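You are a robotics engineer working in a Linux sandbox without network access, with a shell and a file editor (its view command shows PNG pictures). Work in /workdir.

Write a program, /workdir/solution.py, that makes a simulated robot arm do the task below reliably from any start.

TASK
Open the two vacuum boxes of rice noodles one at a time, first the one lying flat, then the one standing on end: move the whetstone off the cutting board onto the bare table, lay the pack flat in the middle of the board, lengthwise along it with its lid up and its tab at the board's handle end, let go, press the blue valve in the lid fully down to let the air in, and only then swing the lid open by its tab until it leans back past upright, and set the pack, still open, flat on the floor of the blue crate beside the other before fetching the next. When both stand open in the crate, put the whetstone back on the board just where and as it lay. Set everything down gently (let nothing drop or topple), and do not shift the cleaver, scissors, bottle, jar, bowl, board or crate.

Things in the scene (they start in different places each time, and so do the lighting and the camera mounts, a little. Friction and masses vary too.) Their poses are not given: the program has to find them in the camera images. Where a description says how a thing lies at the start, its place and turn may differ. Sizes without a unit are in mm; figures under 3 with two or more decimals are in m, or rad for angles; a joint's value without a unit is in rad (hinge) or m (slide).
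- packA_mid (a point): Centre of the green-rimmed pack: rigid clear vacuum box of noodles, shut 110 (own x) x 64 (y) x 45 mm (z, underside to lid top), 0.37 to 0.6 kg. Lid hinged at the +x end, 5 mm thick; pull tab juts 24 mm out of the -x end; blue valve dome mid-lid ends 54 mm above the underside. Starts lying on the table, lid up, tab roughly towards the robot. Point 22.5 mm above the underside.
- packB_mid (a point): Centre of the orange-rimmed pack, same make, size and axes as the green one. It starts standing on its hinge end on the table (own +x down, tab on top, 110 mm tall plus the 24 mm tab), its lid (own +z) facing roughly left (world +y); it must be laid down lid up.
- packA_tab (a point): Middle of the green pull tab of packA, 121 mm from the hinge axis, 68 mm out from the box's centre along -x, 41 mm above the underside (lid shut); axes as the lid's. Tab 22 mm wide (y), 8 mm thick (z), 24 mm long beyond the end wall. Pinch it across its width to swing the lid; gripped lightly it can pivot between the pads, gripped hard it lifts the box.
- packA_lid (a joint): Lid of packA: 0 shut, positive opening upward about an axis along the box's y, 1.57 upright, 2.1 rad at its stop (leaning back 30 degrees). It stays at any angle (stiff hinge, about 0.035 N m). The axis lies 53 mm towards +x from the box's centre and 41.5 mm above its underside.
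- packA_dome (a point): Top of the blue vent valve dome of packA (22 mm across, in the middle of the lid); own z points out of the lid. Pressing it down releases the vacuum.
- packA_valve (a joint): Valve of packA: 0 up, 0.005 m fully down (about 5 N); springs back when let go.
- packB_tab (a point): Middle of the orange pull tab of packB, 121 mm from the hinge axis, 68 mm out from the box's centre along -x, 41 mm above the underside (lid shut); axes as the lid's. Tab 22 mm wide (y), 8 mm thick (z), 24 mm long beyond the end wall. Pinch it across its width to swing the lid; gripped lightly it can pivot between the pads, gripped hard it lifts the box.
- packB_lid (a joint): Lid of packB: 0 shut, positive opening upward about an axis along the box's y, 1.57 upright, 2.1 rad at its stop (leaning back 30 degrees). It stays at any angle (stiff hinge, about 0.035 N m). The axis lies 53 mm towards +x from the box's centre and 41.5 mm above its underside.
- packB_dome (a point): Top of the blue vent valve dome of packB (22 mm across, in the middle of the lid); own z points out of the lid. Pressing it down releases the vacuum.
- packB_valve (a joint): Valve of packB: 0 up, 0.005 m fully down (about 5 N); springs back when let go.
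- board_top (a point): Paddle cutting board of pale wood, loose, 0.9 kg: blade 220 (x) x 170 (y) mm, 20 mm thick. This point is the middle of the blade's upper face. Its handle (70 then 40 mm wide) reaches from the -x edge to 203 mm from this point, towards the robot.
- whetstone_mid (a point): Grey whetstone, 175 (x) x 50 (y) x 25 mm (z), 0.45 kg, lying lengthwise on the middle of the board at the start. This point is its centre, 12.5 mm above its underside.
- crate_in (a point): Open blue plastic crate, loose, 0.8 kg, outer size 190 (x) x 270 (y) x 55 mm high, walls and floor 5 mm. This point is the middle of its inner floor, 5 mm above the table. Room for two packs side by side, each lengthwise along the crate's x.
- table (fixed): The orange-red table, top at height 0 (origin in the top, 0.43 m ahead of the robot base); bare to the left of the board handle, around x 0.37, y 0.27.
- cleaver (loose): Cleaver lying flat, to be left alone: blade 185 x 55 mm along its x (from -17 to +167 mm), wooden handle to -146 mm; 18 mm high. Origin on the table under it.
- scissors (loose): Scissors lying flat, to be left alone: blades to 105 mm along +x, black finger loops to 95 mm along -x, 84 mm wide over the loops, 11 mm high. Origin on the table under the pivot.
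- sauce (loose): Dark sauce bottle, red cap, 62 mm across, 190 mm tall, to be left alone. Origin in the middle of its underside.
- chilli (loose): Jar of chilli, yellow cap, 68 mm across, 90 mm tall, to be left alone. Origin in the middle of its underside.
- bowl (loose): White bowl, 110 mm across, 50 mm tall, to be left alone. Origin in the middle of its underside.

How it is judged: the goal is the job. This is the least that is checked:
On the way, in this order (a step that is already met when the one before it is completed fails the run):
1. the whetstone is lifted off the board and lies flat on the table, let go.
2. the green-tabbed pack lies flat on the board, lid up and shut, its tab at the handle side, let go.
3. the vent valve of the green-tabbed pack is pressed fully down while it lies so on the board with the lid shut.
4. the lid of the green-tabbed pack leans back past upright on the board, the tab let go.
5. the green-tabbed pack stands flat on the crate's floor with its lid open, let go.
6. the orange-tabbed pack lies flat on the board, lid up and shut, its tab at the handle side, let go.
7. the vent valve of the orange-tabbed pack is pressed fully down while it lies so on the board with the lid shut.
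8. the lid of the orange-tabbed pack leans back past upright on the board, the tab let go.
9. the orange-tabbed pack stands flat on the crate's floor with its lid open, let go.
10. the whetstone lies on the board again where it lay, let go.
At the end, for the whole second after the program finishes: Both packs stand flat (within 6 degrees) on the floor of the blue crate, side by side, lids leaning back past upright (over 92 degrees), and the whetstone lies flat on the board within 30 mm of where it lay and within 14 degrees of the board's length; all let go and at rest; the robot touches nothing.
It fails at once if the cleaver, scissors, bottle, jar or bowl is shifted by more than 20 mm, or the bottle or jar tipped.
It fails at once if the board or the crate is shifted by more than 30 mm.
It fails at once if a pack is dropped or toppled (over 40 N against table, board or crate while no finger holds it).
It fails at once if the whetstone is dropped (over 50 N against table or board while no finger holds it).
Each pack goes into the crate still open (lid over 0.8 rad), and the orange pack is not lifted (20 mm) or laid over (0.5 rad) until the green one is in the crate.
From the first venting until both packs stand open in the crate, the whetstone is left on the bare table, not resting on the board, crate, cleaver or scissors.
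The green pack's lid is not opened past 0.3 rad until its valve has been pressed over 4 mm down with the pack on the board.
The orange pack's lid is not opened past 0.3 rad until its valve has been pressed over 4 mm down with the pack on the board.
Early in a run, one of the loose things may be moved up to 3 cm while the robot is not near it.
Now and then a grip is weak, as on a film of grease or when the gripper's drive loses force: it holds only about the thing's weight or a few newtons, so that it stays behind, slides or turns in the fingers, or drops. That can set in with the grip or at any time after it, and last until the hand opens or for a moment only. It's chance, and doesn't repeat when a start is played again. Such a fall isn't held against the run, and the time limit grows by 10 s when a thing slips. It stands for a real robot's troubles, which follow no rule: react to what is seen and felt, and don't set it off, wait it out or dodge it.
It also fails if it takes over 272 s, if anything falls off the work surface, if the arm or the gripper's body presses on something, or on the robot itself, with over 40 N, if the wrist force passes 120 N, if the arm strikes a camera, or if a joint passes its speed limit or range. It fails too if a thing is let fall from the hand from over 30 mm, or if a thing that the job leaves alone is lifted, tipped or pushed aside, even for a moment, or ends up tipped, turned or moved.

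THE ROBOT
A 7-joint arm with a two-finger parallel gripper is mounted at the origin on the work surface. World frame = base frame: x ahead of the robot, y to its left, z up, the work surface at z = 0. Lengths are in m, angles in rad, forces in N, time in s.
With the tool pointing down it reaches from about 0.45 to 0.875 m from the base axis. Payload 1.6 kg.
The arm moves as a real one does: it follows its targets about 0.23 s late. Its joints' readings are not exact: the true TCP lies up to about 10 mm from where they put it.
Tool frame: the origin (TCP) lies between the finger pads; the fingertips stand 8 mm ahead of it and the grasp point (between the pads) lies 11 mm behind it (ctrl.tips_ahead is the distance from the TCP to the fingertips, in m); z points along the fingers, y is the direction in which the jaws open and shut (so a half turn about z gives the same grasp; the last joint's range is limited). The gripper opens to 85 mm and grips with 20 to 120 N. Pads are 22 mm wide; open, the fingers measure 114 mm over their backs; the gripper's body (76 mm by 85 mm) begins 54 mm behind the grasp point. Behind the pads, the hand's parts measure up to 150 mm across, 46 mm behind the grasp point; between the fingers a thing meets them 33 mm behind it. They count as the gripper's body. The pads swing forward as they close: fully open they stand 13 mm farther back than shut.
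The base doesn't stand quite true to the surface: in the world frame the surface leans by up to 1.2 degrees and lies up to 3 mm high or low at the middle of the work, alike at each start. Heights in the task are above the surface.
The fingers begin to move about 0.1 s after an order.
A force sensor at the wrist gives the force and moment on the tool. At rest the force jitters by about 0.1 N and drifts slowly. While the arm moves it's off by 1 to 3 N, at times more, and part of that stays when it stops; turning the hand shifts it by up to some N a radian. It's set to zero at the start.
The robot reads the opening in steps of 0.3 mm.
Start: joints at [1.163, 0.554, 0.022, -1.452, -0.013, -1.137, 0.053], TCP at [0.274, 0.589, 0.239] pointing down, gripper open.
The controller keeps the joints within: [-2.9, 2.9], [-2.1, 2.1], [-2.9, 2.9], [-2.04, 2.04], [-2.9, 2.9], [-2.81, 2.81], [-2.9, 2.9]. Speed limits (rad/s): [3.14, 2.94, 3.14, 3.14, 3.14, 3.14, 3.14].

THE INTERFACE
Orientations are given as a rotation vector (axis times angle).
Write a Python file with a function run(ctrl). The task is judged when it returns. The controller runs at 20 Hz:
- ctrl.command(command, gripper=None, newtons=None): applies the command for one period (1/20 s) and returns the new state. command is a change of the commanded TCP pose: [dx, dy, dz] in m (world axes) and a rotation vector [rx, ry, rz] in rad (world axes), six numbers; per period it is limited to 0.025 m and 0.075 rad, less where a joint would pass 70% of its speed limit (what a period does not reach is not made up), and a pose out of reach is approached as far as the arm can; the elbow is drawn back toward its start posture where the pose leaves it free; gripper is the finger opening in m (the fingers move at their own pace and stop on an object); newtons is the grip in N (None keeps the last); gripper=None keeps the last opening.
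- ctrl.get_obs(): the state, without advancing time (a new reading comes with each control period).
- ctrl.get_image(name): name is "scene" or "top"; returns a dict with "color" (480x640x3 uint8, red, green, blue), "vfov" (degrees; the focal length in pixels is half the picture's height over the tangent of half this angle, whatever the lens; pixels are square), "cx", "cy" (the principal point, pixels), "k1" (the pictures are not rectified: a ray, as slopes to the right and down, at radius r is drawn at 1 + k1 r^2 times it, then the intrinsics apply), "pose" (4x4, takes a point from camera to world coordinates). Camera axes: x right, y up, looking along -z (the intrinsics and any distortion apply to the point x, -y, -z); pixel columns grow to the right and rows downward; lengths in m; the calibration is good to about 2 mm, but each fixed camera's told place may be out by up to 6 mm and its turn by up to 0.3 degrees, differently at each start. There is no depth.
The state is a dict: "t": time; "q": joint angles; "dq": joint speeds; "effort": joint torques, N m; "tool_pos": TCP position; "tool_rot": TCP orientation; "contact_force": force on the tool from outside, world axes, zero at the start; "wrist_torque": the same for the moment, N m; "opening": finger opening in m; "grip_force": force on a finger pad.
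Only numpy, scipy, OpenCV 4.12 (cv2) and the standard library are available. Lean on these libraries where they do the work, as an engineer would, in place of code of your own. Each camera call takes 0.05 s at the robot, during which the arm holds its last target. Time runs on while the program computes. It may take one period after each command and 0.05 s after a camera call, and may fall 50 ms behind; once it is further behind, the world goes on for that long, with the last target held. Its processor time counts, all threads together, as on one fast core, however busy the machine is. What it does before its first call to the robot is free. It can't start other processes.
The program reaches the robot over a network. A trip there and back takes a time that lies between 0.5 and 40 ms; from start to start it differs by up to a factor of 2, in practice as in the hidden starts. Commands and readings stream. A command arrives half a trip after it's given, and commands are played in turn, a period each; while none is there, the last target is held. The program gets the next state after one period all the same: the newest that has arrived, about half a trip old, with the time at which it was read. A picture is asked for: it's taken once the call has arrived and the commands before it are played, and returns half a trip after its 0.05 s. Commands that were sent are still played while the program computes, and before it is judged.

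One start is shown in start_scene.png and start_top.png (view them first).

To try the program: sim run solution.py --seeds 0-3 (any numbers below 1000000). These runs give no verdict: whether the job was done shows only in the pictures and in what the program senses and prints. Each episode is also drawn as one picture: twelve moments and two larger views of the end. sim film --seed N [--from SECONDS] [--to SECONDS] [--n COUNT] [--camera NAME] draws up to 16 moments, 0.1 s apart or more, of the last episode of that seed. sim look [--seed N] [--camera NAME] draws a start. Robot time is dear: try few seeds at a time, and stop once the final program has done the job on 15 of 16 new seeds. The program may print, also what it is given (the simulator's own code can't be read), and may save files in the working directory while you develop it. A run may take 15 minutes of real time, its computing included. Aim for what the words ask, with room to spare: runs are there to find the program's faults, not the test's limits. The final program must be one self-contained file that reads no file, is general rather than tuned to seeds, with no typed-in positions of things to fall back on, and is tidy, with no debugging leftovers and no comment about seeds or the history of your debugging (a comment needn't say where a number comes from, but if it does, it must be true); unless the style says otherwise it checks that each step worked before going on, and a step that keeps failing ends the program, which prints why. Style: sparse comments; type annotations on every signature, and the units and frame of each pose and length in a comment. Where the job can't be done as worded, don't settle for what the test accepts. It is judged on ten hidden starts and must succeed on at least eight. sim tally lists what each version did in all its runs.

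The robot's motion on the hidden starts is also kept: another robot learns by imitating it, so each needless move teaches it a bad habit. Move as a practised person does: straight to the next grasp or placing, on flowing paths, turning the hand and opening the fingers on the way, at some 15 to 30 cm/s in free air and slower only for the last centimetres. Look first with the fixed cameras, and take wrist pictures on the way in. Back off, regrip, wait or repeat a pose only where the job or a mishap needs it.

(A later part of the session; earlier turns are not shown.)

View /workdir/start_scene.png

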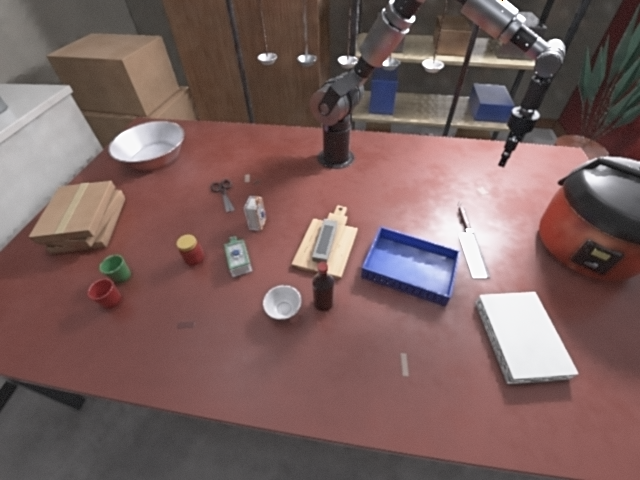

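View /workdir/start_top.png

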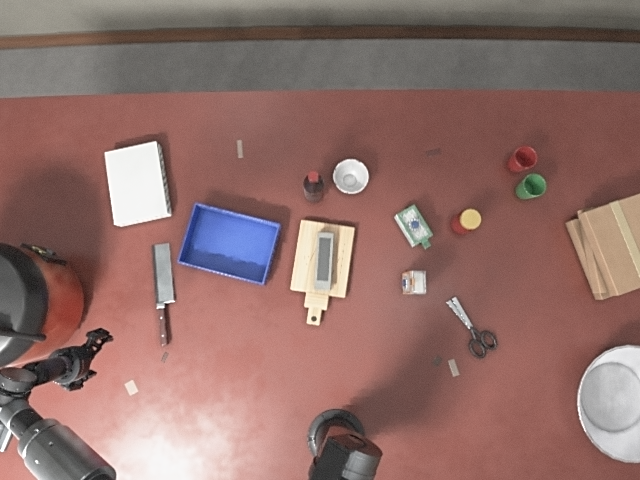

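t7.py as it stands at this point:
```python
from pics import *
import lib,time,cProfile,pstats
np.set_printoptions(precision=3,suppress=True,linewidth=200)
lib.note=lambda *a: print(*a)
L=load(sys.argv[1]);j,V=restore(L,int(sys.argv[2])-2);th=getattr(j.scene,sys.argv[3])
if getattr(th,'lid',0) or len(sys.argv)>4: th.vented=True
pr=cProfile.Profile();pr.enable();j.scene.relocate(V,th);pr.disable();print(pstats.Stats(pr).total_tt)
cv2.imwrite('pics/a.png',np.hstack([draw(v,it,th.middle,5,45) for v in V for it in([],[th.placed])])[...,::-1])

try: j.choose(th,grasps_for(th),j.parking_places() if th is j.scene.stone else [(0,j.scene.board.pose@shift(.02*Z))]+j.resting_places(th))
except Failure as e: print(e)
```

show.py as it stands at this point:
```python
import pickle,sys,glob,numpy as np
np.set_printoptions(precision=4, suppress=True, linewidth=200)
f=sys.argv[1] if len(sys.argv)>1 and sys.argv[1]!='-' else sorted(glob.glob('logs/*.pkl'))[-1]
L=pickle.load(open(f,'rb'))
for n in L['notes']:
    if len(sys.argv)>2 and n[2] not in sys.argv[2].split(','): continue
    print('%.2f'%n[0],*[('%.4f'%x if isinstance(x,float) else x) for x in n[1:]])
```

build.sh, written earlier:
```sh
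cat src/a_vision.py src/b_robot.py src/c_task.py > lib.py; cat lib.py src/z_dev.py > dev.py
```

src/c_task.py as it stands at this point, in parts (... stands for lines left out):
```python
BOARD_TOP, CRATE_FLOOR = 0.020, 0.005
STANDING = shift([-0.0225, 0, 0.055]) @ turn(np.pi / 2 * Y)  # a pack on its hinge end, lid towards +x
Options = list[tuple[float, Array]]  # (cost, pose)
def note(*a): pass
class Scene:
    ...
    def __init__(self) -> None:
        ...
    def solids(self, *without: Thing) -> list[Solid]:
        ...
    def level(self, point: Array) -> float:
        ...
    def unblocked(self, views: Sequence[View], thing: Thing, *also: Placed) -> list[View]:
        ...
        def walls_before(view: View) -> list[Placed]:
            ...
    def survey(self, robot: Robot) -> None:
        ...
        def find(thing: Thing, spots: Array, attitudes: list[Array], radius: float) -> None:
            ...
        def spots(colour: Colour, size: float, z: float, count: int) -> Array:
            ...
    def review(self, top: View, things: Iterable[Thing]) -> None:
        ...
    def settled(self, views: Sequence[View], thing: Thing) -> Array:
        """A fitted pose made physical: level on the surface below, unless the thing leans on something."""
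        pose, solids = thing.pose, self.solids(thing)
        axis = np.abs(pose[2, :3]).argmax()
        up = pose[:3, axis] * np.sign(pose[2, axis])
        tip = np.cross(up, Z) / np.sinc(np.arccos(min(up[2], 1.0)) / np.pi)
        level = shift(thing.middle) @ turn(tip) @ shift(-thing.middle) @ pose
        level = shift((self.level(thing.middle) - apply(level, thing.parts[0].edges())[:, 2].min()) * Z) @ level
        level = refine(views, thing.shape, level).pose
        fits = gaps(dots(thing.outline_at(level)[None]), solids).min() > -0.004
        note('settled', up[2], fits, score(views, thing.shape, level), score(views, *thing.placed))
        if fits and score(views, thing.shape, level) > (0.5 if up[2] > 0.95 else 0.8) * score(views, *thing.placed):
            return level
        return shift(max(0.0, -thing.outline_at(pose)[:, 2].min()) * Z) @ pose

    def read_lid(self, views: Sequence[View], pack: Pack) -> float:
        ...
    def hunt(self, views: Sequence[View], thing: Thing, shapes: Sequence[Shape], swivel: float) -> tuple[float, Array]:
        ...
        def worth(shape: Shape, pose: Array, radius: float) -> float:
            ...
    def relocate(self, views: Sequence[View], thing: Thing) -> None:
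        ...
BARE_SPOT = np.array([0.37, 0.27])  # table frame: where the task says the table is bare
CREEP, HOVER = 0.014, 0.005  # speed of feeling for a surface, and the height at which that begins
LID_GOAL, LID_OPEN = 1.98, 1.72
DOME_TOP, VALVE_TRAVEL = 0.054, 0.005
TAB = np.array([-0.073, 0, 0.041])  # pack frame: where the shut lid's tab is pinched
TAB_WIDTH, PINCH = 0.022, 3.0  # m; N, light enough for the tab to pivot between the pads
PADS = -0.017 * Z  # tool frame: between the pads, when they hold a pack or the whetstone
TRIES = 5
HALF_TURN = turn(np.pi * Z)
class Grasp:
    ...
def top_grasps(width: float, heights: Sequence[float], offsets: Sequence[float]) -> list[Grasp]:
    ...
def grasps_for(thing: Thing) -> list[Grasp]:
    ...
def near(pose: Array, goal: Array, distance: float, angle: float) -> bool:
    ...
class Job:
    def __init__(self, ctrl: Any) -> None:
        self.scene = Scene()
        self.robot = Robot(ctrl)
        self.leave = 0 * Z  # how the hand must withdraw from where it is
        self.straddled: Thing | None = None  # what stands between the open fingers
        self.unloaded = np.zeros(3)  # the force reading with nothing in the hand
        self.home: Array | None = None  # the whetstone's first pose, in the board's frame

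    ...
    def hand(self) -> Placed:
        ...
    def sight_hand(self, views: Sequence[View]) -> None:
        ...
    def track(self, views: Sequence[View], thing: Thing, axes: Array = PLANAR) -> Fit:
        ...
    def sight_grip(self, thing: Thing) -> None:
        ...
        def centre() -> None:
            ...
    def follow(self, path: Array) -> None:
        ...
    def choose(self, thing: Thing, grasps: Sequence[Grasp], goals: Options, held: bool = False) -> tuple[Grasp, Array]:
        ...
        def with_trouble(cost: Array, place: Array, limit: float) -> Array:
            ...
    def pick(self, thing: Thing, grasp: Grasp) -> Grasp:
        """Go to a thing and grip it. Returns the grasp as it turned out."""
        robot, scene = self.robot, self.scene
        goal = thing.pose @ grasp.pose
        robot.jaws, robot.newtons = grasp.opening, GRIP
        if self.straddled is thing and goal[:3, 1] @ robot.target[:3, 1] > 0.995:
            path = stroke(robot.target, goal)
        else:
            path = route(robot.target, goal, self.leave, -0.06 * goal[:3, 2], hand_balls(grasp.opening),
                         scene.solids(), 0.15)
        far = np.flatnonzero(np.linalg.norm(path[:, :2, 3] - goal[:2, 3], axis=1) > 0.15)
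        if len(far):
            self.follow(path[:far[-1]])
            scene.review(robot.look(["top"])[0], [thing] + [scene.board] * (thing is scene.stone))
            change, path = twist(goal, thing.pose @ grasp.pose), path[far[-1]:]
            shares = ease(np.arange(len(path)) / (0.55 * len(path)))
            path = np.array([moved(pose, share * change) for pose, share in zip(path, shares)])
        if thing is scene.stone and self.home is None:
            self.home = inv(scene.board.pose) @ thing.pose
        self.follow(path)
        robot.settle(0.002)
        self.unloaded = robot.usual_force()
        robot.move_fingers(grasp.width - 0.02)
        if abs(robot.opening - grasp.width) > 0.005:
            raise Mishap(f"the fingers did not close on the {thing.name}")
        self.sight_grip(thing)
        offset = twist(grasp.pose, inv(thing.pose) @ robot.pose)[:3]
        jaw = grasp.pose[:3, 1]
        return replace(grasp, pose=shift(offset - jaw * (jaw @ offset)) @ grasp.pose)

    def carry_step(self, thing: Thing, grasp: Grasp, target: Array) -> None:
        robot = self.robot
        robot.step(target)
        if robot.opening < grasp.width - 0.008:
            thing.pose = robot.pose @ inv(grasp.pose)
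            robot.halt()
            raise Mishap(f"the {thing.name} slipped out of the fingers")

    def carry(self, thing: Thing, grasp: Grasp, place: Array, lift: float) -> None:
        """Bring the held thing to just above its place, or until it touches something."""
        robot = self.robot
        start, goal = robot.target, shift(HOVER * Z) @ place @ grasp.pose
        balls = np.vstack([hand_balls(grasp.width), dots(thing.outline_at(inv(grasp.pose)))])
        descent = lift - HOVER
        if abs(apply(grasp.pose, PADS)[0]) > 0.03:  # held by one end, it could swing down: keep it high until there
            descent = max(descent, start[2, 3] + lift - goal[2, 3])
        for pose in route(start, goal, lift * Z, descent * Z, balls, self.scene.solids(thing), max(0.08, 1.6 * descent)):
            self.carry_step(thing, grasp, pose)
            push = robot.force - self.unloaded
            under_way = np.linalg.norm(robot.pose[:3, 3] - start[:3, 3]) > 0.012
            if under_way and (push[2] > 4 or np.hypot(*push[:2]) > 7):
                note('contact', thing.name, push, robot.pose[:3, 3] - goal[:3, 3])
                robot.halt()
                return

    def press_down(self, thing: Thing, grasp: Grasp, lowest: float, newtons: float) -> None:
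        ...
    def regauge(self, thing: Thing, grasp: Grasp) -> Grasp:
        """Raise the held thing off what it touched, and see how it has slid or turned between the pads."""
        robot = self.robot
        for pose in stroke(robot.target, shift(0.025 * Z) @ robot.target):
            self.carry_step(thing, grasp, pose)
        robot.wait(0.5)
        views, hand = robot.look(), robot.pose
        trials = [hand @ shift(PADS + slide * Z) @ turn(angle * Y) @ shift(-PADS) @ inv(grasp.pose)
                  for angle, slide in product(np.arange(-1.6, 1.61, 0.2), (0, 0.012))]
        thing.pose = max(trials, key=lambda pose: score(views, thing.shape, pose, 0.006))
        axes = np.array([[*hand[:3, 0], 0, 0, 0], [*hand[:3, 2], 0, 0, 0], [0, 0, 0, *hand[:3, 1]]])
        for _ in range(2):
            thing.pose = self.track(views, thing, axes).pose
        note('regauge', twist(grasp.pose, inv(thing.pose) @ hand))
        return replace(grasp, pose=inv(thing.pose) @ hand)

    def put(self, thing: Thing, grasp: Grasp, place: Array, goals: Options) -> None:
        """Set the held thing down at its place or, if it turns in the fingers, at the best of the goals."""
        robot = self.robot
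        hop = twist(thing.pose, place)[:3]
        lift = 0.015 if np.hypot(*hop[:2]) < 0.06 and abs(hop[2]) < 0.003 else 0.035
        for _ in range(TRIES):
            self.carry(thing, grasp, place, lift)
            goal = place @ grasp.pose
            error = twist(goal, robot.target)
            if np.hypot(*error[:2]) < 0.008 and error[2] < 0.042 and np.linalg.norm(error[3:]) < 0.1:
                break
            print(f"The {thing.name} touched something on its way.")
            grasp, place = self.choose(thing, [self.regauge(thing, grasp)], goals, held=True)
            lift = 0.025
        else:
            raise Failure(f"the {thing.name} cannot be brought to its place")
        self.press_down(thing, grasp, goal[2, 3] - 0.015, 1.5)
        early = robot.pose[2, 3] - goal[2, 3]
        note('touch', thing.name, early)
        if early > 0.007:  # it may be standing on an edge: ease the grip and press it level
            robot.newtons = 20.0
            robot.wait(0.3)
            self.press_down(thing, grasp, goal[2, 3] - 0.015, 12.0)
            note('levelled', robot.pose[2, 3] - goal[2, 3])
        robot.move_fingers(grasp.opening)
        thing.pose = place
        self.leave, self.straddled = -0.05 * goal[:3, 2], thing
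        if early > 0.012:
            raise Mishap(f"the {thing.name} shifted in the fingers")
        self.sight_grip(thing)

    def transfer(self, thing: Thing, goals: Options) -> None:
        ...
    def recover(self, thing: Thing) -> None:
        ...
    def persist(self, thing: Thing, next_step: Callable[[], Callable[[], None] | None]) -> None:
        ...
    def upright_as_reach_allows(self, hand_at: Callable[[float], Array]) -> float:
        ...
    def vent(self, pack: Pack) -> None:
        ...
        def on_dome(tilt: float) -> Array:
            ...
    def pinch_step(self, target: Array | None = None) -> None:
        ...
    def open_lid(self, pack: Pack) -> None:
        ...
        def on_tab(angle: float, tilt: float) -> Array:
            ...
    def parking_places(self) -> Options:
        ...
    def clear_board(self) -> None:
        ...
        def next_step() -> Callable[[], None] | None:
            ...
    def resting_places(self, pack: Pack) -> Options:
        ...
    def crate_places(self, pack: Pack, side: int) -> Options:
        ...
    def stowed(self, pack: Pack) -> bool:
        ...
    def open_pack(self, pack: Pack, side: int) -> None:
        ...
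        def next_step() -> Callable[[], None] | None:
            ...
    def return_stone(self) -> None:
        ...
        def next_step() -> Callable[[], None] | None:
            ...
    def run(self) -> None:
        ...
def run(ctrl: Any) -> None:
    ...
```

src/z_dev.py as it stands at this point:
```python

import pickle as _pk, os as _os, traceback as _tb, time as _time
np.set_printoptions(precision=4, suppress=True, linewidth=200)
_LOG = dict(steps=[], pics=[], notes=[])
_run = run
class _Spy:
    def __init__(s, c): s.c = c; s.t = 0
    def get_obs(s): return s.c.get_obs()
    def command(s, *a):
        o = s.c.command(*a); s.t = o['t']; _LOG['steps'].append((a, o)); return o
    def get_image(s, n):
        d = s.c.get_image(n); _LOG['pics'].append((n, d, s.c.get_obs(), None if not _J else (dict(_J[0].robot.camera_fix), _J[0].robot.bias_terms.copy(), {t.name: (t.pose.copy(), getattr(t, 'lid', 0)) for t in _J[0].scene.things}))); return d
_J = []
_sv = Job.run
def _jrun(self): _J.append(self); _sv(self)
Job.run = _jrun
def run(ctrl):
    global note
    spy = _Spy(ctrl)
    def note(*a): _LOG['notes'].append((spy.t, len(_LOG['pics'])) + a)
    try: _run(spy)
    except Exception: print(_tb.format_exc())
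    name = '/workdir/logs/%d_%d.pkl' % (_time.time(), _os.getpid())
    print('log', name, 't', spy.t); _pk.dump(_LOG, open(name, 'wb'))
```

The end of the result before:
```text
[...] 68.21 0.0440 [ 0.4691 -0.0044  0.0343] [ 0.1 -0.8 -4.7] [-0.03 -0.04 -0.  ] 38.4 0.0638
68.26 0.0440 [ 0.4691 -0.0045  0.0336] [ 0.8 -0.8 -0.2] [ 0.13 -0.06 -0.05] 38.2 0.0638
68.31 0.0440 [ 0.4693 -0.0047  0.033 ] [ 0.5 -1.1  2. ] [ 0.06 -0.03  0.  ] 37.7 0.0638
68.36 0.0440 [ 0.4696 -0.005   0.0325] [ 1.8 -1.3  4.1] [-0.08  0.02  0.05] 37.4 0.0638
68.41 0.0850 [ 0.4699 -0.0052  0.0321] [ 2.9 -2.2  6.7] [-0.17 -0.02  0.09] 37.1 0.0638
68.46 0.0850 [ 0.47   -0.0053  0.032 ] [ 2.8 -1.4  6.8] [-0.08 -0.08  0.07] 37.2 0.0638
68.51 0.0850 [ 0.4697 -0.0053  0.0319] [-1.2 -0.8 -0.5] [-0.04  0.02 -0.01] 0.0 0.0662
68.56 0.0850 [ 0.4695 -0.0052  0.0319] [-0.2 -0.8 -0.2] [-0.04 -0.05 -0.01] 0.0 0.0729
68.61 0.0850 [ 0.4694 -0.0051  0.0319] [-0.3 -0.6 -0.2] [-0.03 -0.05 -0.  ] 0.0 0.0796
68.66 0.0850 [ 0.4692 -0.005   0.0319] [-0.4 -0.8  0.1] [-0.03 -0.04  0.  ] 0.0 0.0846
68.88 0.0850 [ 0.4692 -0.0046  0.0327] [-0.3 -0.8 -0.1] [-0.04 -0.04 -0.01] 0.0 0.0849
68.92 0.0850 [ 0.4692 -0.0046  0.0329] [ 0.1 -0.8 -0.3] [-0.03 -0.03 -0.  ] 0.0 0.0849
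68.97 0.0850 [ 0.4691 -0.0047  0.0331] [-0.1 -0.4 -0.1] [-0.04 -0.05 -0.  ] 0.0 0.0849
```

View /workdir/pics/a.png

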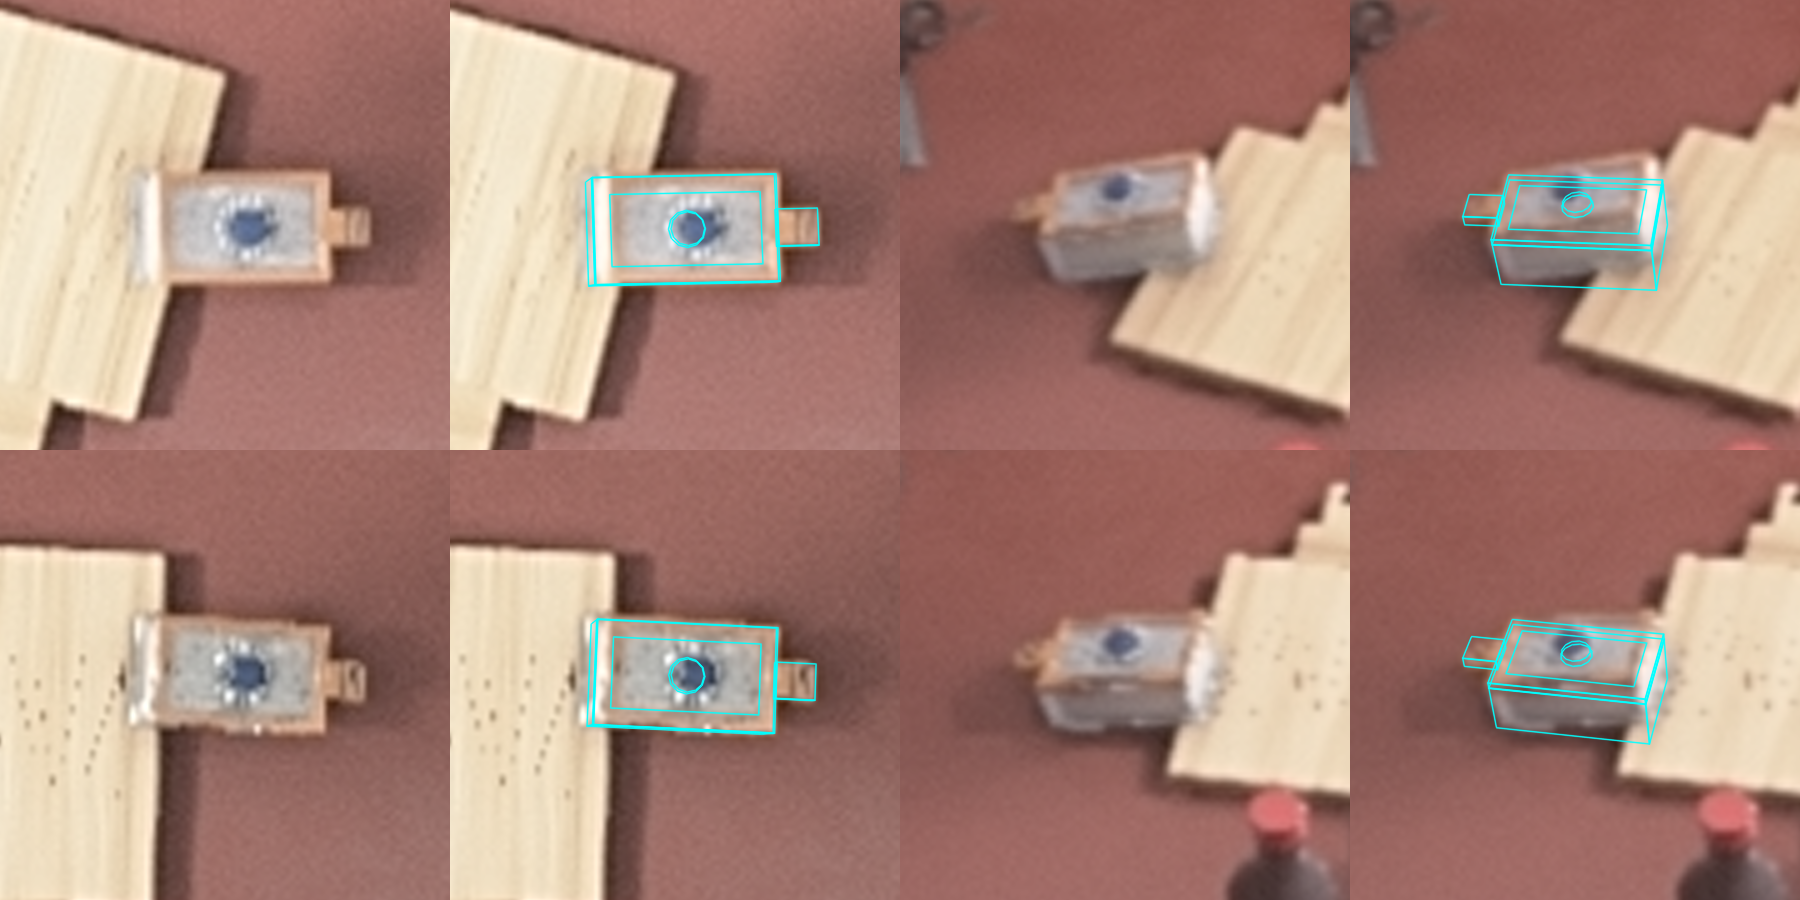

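```bash
cd /workdir; python3 - <<'E'
s=open('src/c_task.py').read()
s=s.replace("dots(thing.outline_at(level)[None])","dots(thing.outline_at(shift(0.01 * Z) @ level)[None])")
s=s.replace("""        if robot.opening < grasp.width - 0.008:
            thing.pose = robot.pose @ inv(grasp.pose)
            robot.halt()
""","""        if robot.opening < self.gripped - 0.0035:
            thing.pose = robot.pose @ inv(grasp.pose)
            robot.jaws = grasp.opening
            robot.halt(0.02)
""")
s=s.replace("""        self.sight_grip(thing)
        offset =""","""        self.gripped = robot.opening
        self.sight_grip(thing)
        offset =""")
s=s.replace("        self.home: Array","        self.gripped = 0.0  # the opening on the held thing\n        self.home: Array")
s=s.replace("""robot.pose[:3, 3] - goal[:3, 3])
                robot.halt()""","""robot.pose[:3, 3] - goal[:3, 3])
                robot.halt(0.008)
                for _ in range(8):
                    self.carry_step(thing, grasp, robot.target)""")
s=s.replace("max(0.08, 1.6 * descent)","max(0.08, 1.25 * descent)")
s=s.replace("error[2] < 0.042","error[2] < 0.05")
s=s.replace("""        for _ in range(TRIES):
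            self.carry(thing""","""        leaned = np.abs(thing.pose[2, :3]).max() < 0.998
        for _ in range(TRIES):
            self.carry(thing""").replace("            lift = 0.025\n","            lift, leaned = 0.025, True\n").replace("if early > 0.007:  #","if leaned or early > 0.008:  #")
open('src/c_task.py','w').write(s)
E
sh build.sh; OMP_NUM_THREADS=1 python3 t7.py logs/*_29730.pkl 41 orange
echo '{"wP":[[0.3,0.0008,2]],"gB":[[0.3,0.0001,25]],"gC":[[0.45,0.003,6]],"oT":[[0.02,0.0000,60]],"oC":[[0.2,0.0001,20]]}' > plan.json; sim run inj.py --seeds 9-10
```

```text
hunt orange pack [0.   0.71 0.71 0.71 0.71] [0.97 0.96 0.96 0.96 0.96]
settled 0.9639862835184515 False 0.5649101883172989 0.7151126861572266
relocated orange pack 0.0 [ 0.468 -0.117  0.016] [ 0.263 -0.041  0.964]
1.003397957
choose orange pack 0.8611790267449086 0.048 0.08 [ 0.477 -0.012  0.02 ] -0.24636060794889378 [-0.001 -0.     0.016] 0.085
seed 9: stopped at 13.83 s: the arm or the gripper's body pressed on something with over 40 N (gripper body on whetstone_c0) (13.83 s, 1.27 s of it while the program computed)
  peaks (forces smoothed over 0.04 s; joint_speed as a share of its limit): {'wrist_N': 8.3, 'joint_speed': 0.18}
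  printed:
    Looking again: the whetstone slipped out of the fingers.
seed 10: ran (78.74 s, 12.63 s of it while the program computed)
  peaks (forces smoothed over 0.04 s; joint_speed as a share of its limit): {'wrist_N': 25.37, 'joint_speed': 0.63}
  printed:
    Looking again: the whetstone slipped out of the fingers.
    Looking again: the green pack slipped out of the fingers.
    Looking again: the green pack slipped out of the fingers.
    The orange pack touched something on its way.
    The orange pack touched something on its way.
    Looking again: the orange pack slipped out of the fingers.
    Looking again: the hand bumped into something.
    Stopped: there is no way to hold the orange pack and set it down.
    log /workdir/logs/1799231252_4838.pkl t 74.9917
seed 9 drawn, picture: /workdir/pics/film_31_9.png
seed 10 drawn, picture: /workdir/pics/film_31_10.png
2 run
```

```bash
cd /workdir; python3 show.py logs/*_4838.pkl inject,hunt,relocated,mishap,contact,touch,levelled,regauge,settled,choose; ls -t logs | head -3; sim film --seed 9 --from 6.5 --to 13.8 --n 8 --camera top; sim film --seed 10 --from 50 --to 75 --n 16
```

View /workdir/pics/film_31_9.png

```text
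0.00 2 choose whetstone 0.2647 0.1440 0.2400 [0.35 0.27 0.  ] 0.0000 [-0.0033 -0.      0.0168] 0.0850
6.79 5 inject wP [0.3, 0.0008, 2] [0.4701 0.0856 0.106 ]
7.29 5 mishap the whetstone slipped out of the fingers
10.31 9 hunt whetstone [0.   0.71 0.65 0.69 0.63] [1.   0.71 0.95 0.99 0.67]
10.31 9 settled 0.7068 False 0.6842 0.7502
10.31 9 relocated whetstone 0 [0.4309 0.1494 0.0257] [0.0929 0.7013 0.7068]
10.31 9 choose whetstone 1.7864 0.7640 0.4400 [0.35 0.27 0.  ] -0.3000 [-0.006  -0.      0.0197] 0.0610
16.58 12 touch whetstone 0.0033
17.33 12 levelled 0.0032
17.58 14 choose green pack 0.0445 0.0000 -0.0000 [0.5283 0.0126 0.02  ] -0.2318 [ 0.     -0.      0.0149] 0.0850
23.17 17 inject gB [0.3, 0.0001, 25] [ 0.4981 -0.1696  0.0582]
24.67 17 mishap the green pack slipped out of the fingers
27.58 21 hunt green pack [0.   0.79 0.78 0.73 0.79] [1.   1.   1.   0.98 1.  ]
27.58 21 settled 0.9996 True 0.8059 0.7966
27.58 21 relocated green pack 0.0000 [ 0.5128 -0.1074  0.    ] [0. 0. 1.]
27.58 21 choose green pack 0.8215 0.7440 0.4400 [0.5283 0.0126 0.02  ] -0.2318 [-0.0073 -0.      0.033 ] 0.0850
34.37 24 touch green pack 0.0007
42.45 28 choose green pack 0.0877 0.0000 -0.0000 [0.5853 0.3271 0.005 ] -0.1124 [ 0.     -0.      0.0149] 0.0850
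46.39 30 inject gC [0.45, 0.003, 6] [0.5605 0.1647 0.0944]
46.99 30 mishap the green pack slipped out of the fingers
50.36 34 hunt green pack [0.   0.39 0.38 0.39 0.27] [ 1.    1.    1.    1.   -0.05]
50.36 34 hunt green pack [0.   0.39 0.34 0.22 0.32] [1.   1.   0.84 0.35 0.64]
50.36 34 settled 0.9995 True 0.4041 0.4010
50.36 34 relocated green pack 1.9800 [0.5836 0.2375 0.005 ] [-0.  0.  1.]
50.36 34 choose orange pack 1.6609 0.0000 -0.8000 [0.5283 0.0126 0.02  ] 1.2682 [-0.0238 -0.      0.0171] 0.0850
60.18 37 inject oT [0.02, 0.0, 60] [ 0.6546 -0.2184  0.107 ]
61.38 37 contact orange pack [ 8.6928 -8.2442 -0.4414] [ 0.0221 -0.0835  0.0695]
62.93 39 regauge [-0.0215  0.      0.0118 -0.     -1.2503  0.    ]
62.93 39 choose orange pack 3.1081 0.0000 -1.0913 [ 0.5289 -0.0099  0.075 ] 1.6008 [-0.0467  0.      0.0304] 0.0850
64.41 39 contact orange pack [3.0715 0.0433 4.168 ] [ 0.0051 -0.0217  0.0354]
65.41 39 mishap the orange pack slipped out of the fingers
68.38 43 hunt orange pack [0.   0.37 0.36 0.29 0.33] [-0.04 -0.05 -0.14 -0.1   0.99]
68.38 43 hunt orange pack [0.   0.35 0.34 0.32 0.36] [-0.04  0.97  0.97  0.97 -0.06]
68.38 43 settled 0.9910 True 0.3507 0.4304
68.38 43 relocated orange pack 0.0000 [ 0.5178 -0.0442  0.075 ] [-1. -0. -0.]
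68.38 43 choose orange pack 1.6306 0.0000 -0.8000 [0.5293 0.0188 0.02  ] 1.2808 [-0.0238 -0.      0.0171] 0.0850
72.53 44 mishap the hand bumped into something
74.99 48 hunt orange pack [0.   0.19 0.19 0.36 0.37] [-0.   -0.06 -0.23  0.79  1.  ]
74.99 48 hunt orange pack [0.   0.17 0.24 0.31 0.38] [-0.   -0.06 -0.05 -1.   -0.99]
74.99 48 settled 0.9801 True 0.4158 0.4450
74.99 48 relocated orange pack 0.0000 [ 0.5211 -0.0273  0.065 ] [ 0.  0. -1.]
1799231252_4838.pkl
1799231104_29730.pkl
1799231094_29731.pkl
picture: /workdir/pics/part_0_9.png
picture: /workdir/pics/part_1_10.png
```

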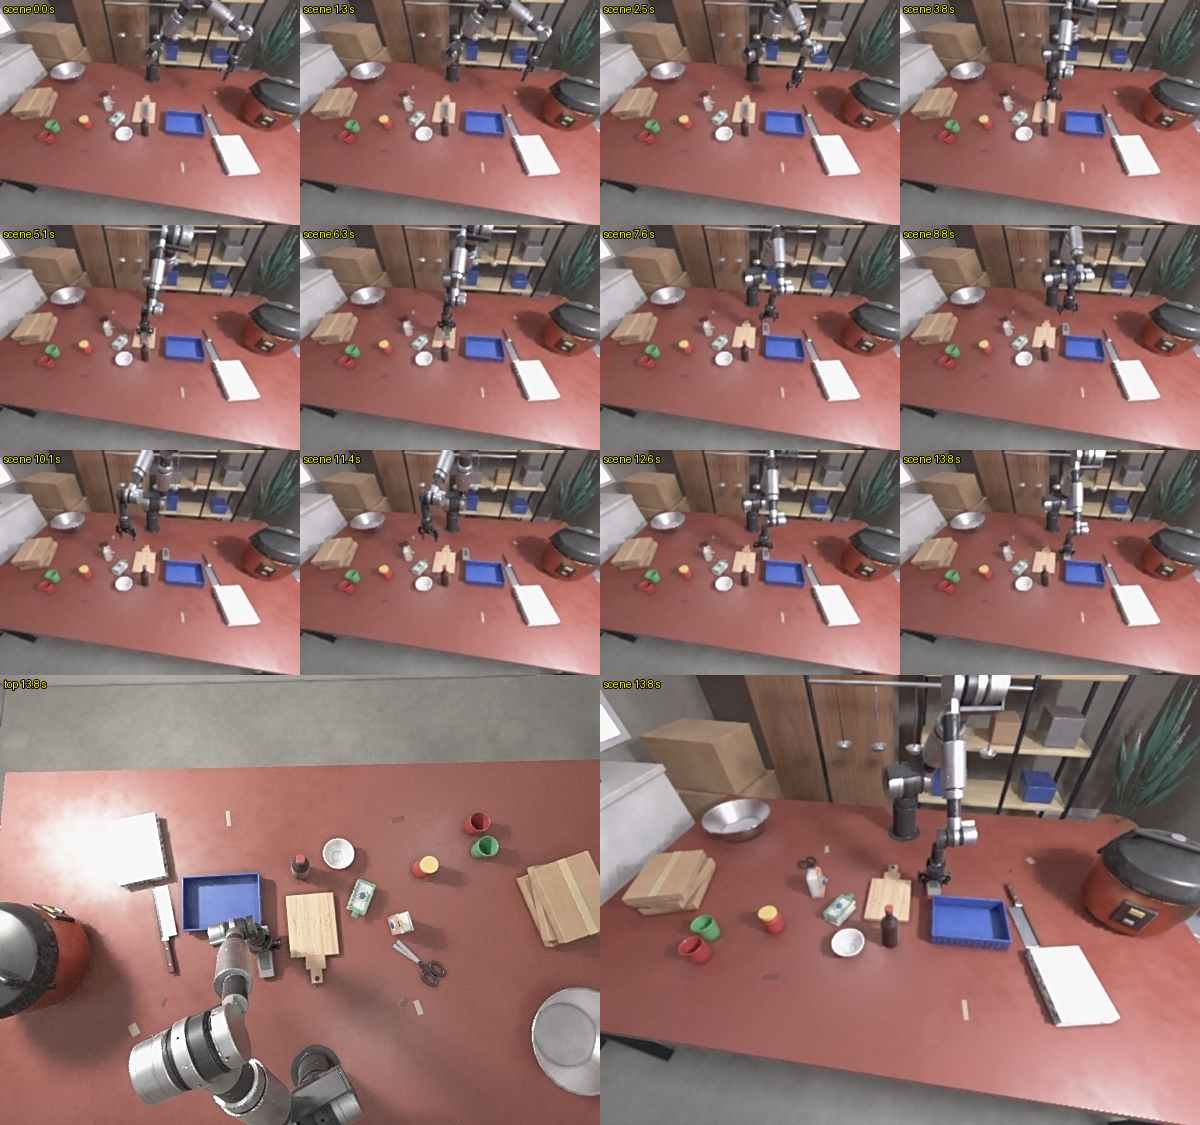

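View /workdir/pics/part_0_9.png

```bash
cd /workdir; export OMP_NUM_THREADS=1; for a in "9 stone" "43 orange" "48 orange"; do python3 t7.py logs/*_4838.pkl $a >/dev/null; cp pics/a.png pics/r${a% *}.png; done; python3 pics.py logs/*_4838.pkl after 39; python3 -c "
import cv2,numpy as np;a=cv2.imread('pics/a.png');a=cv2.resize(np.hstack([a[:440],a[440:]]),(900,450));cv2.imwrite('pics/a.png',np.vstack([cv2.imread('pics/r%d.png'%i) for i in (9,43,48)]+[np.hstack([a,0*a])]))"
```

View /workdir/pics/a.png

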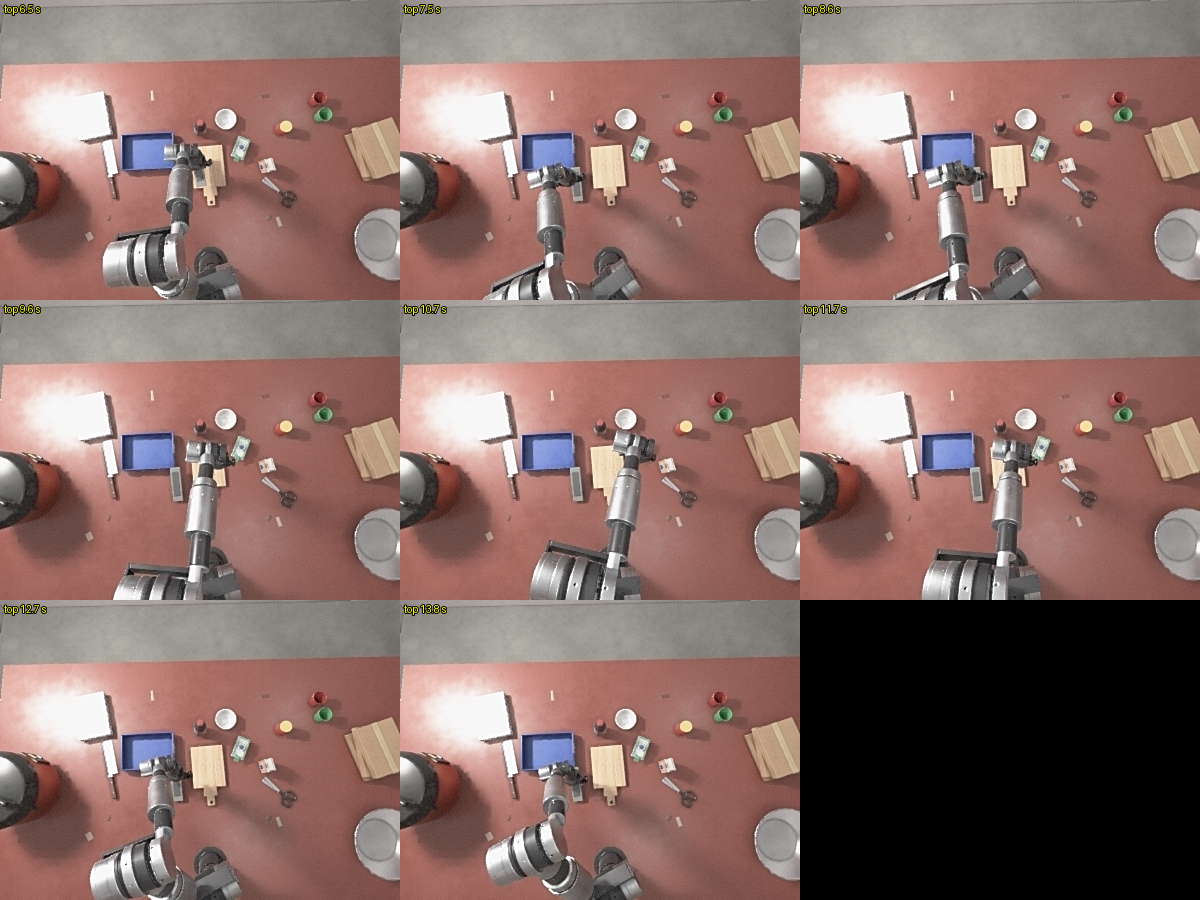

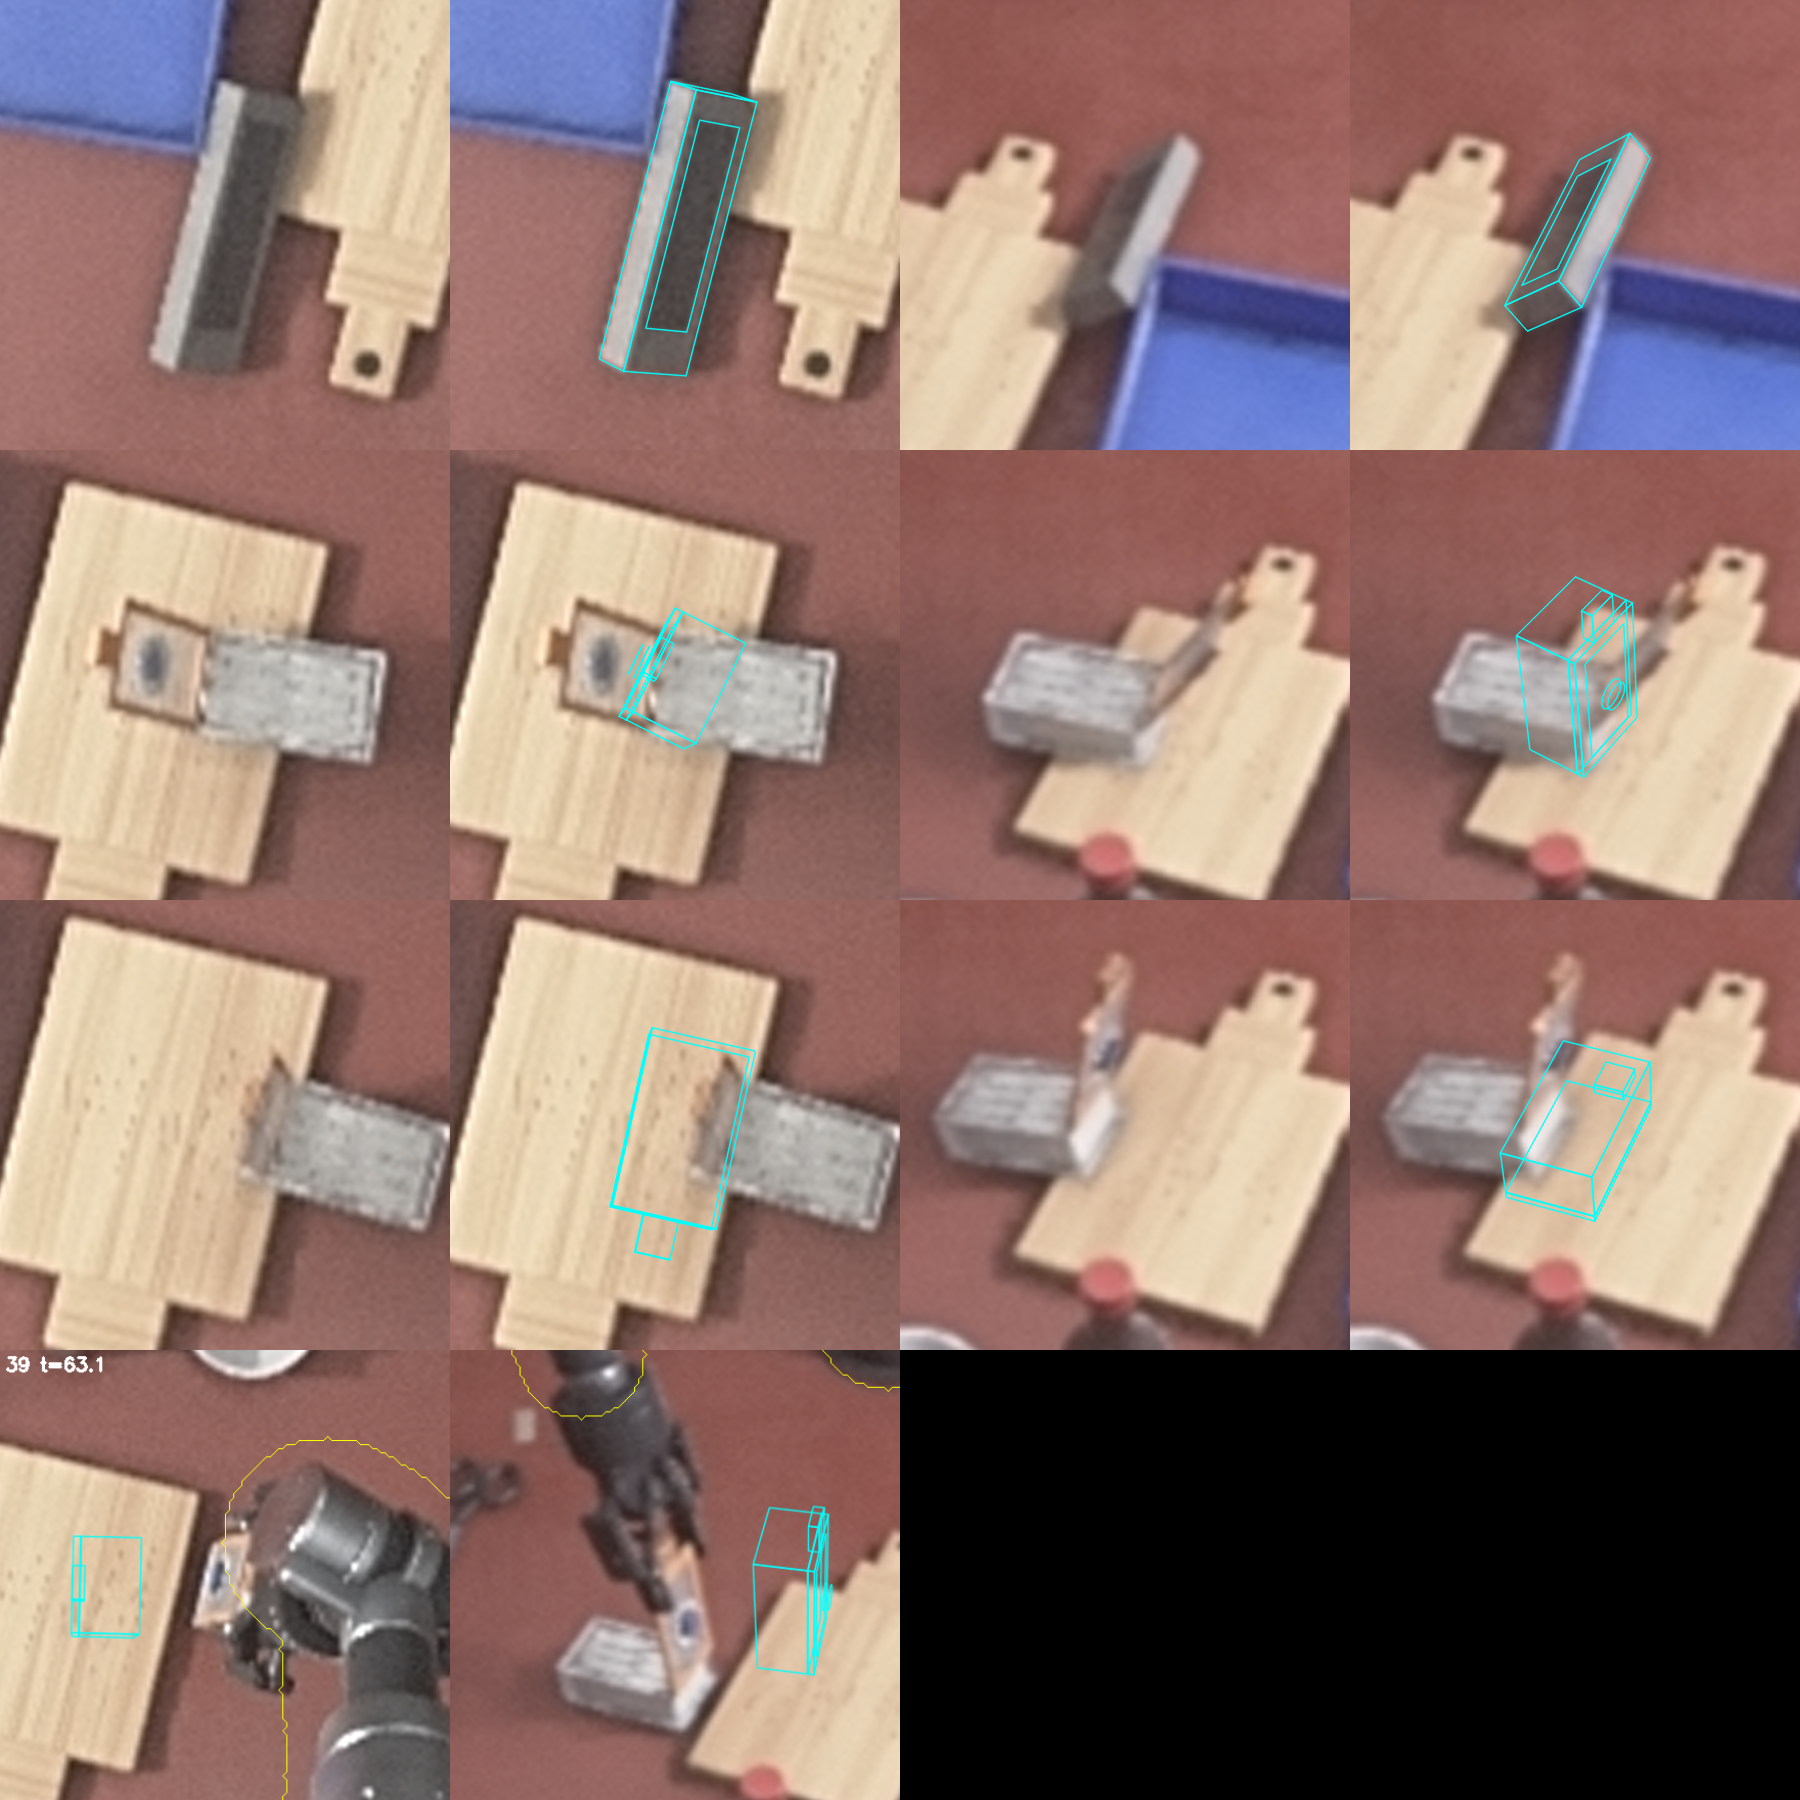

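```bash
cd /workdir; python3 - <<'E'
s=open('src/c_task.py').read()
a=s.index("        leaned = np.abs(");b=s.index("        self.press_down(thing, grasp, goal[2, 3] - 0.015, 1.5)")
s=s[:a]+'''        leaned = np.abs(thing.pose[2, :3]).max() < 0.998
        for _ in range(TRIES):
            self.carry(thing, grasp, place, lift)
            goal = place @ grasp.pose
            error = twist(goal, robot.target)
            if np.hypot(*error[:2]) > 0.015 or np.linalg.norm(error[3:]) > 0.15:
                self.press_down(thing, grasp, 0.01, 1.5)
                thing.pose = robot.pose @ inv(grasp.pose)
                raise Mishap(f"the {thing.name} sank in the fingers and touched something")
            if error[2] < 0.05:
                break
            print(f"The {thing.name} has turned in the fingers.")
            grasp, place = self.choose(thing, [self.regauge(thing, grasp)], goals, held=True)
            lift, leaned = 0.02, True
        else:
            raise Failure(f"the {thing.name} cannot be brought to its place")
'''+s[b:]
s=s.replace("""        for pose in route(start, goal, lift * Z""","""        for pose in route(start, goal, lift * Z""").replace("            if under_way and (push","            if under_way: note('push', thing.name, push)\n            if under_way and (push")
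s=s.replace("Raise the held thing off what it touched, and see","Raise the held thing off the surface, and see")
open('src/c_task.py','w').write(s)
s=open('src/z_dev.py').read()
s=s.replace("""    def note(*a): _LOG['notes'].append((spy.t, len(_LOG['pics'])) + a)
""","""    name = '/workdir/logs/%d_%d.pkl' % (_time.time(), _os.getpid())
    def note(*a):
        _LOG['notes'].append((spy.t, len(_LOG['pics'])) + a)
        if a[0] == 'choose' and any(n[2] == 'mishap' for n in _LOG['notes'][-12:]): _pk.dump(_LOG, open(name, 'wb'))
""").replace("""    name = '/workdir/logs/%d_%d.pkl' % (_time.time(), _os.getpid())
    print""","    print")
open('src/z_dev.py','w').write(s)
E
sh build.sh; echo '{"wP":[[0.3,0.0008,2]],"gB":[[0.3,0.0008,1]],"oT":[[0.1,0.003,6]],"oC":[[0.62,0.003,6]]}' > plan.json; sim run inj.py --seeds 9;  python3 show.py - inject,hunt,relocated,mishap,contact,touch,levelled,regauge,settled,choose; OMP_NUM_THREADS=1 python3 t7.py - 9 stone
```

View /workdir/pics/a.png

```text
seed 9: stopped at 13.83 s: the arm or the gripper's body pressed on something with over 40 N (gripper body on whetstone_c0) (13.83 s, 1.27 s of it while the program computed)
  peaks (forces smoothed over 0.04 s; joint_speed as a share of its limit): {'wrist_N': 8.3, 'joint_speed': 0.18}
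  printed:
    Looking again: the whetstone slipped out of the fingers.
seed 9 drawn, picture: /workdir/pics/film_32_9.png
1 run
0.00 2 choose whetstone 0.2328 0.0960 0.1600 [0.35 0.29 0.  ] 0.3000 [-0.0022 -0.      0.0157] 0.0850
6.71 5 inject wP [0.3, 0.0008, 2] [0.4554 0.0994 0.1056]
7.21 5 mishap the whetstone slipped out of the fingers
10.22 9 hunt whetstone [0.   1.56 1.56 1.53 1.53] [1.   0.95 0.95 0.96 0.96]
10.22 9 settled 0.9478 True 1.3463 1.5747
10.22 9 relocated whetstone 0 [0.4063 0.1729 0.    ] [-0.  0.  1.]
10.22 9 choose whetstone 0.2307 0.1440 0.2400 [0.35 0.27 0.  ] 0.0000 [-0.0033 -0.      0.0168] 0.0850
hunt whetstone [0.   1.56 1.56 1.53 1.53] [1.   0.95 0.95 0.96 0.96]
settled 0.9478438259399184 True 1.3462834358215332 1.5746976137161255
relocated whetstone 0 [0.406 0.173 0.   ] [-0.  0.  1.]
0.5535088360000001
choose whetstone 0.23070166387923424 0.144 0.24 [0.35 0.27 0.  ] 2.220446049250313e-16 [-0.003 -0.     0.017] 0.085
```

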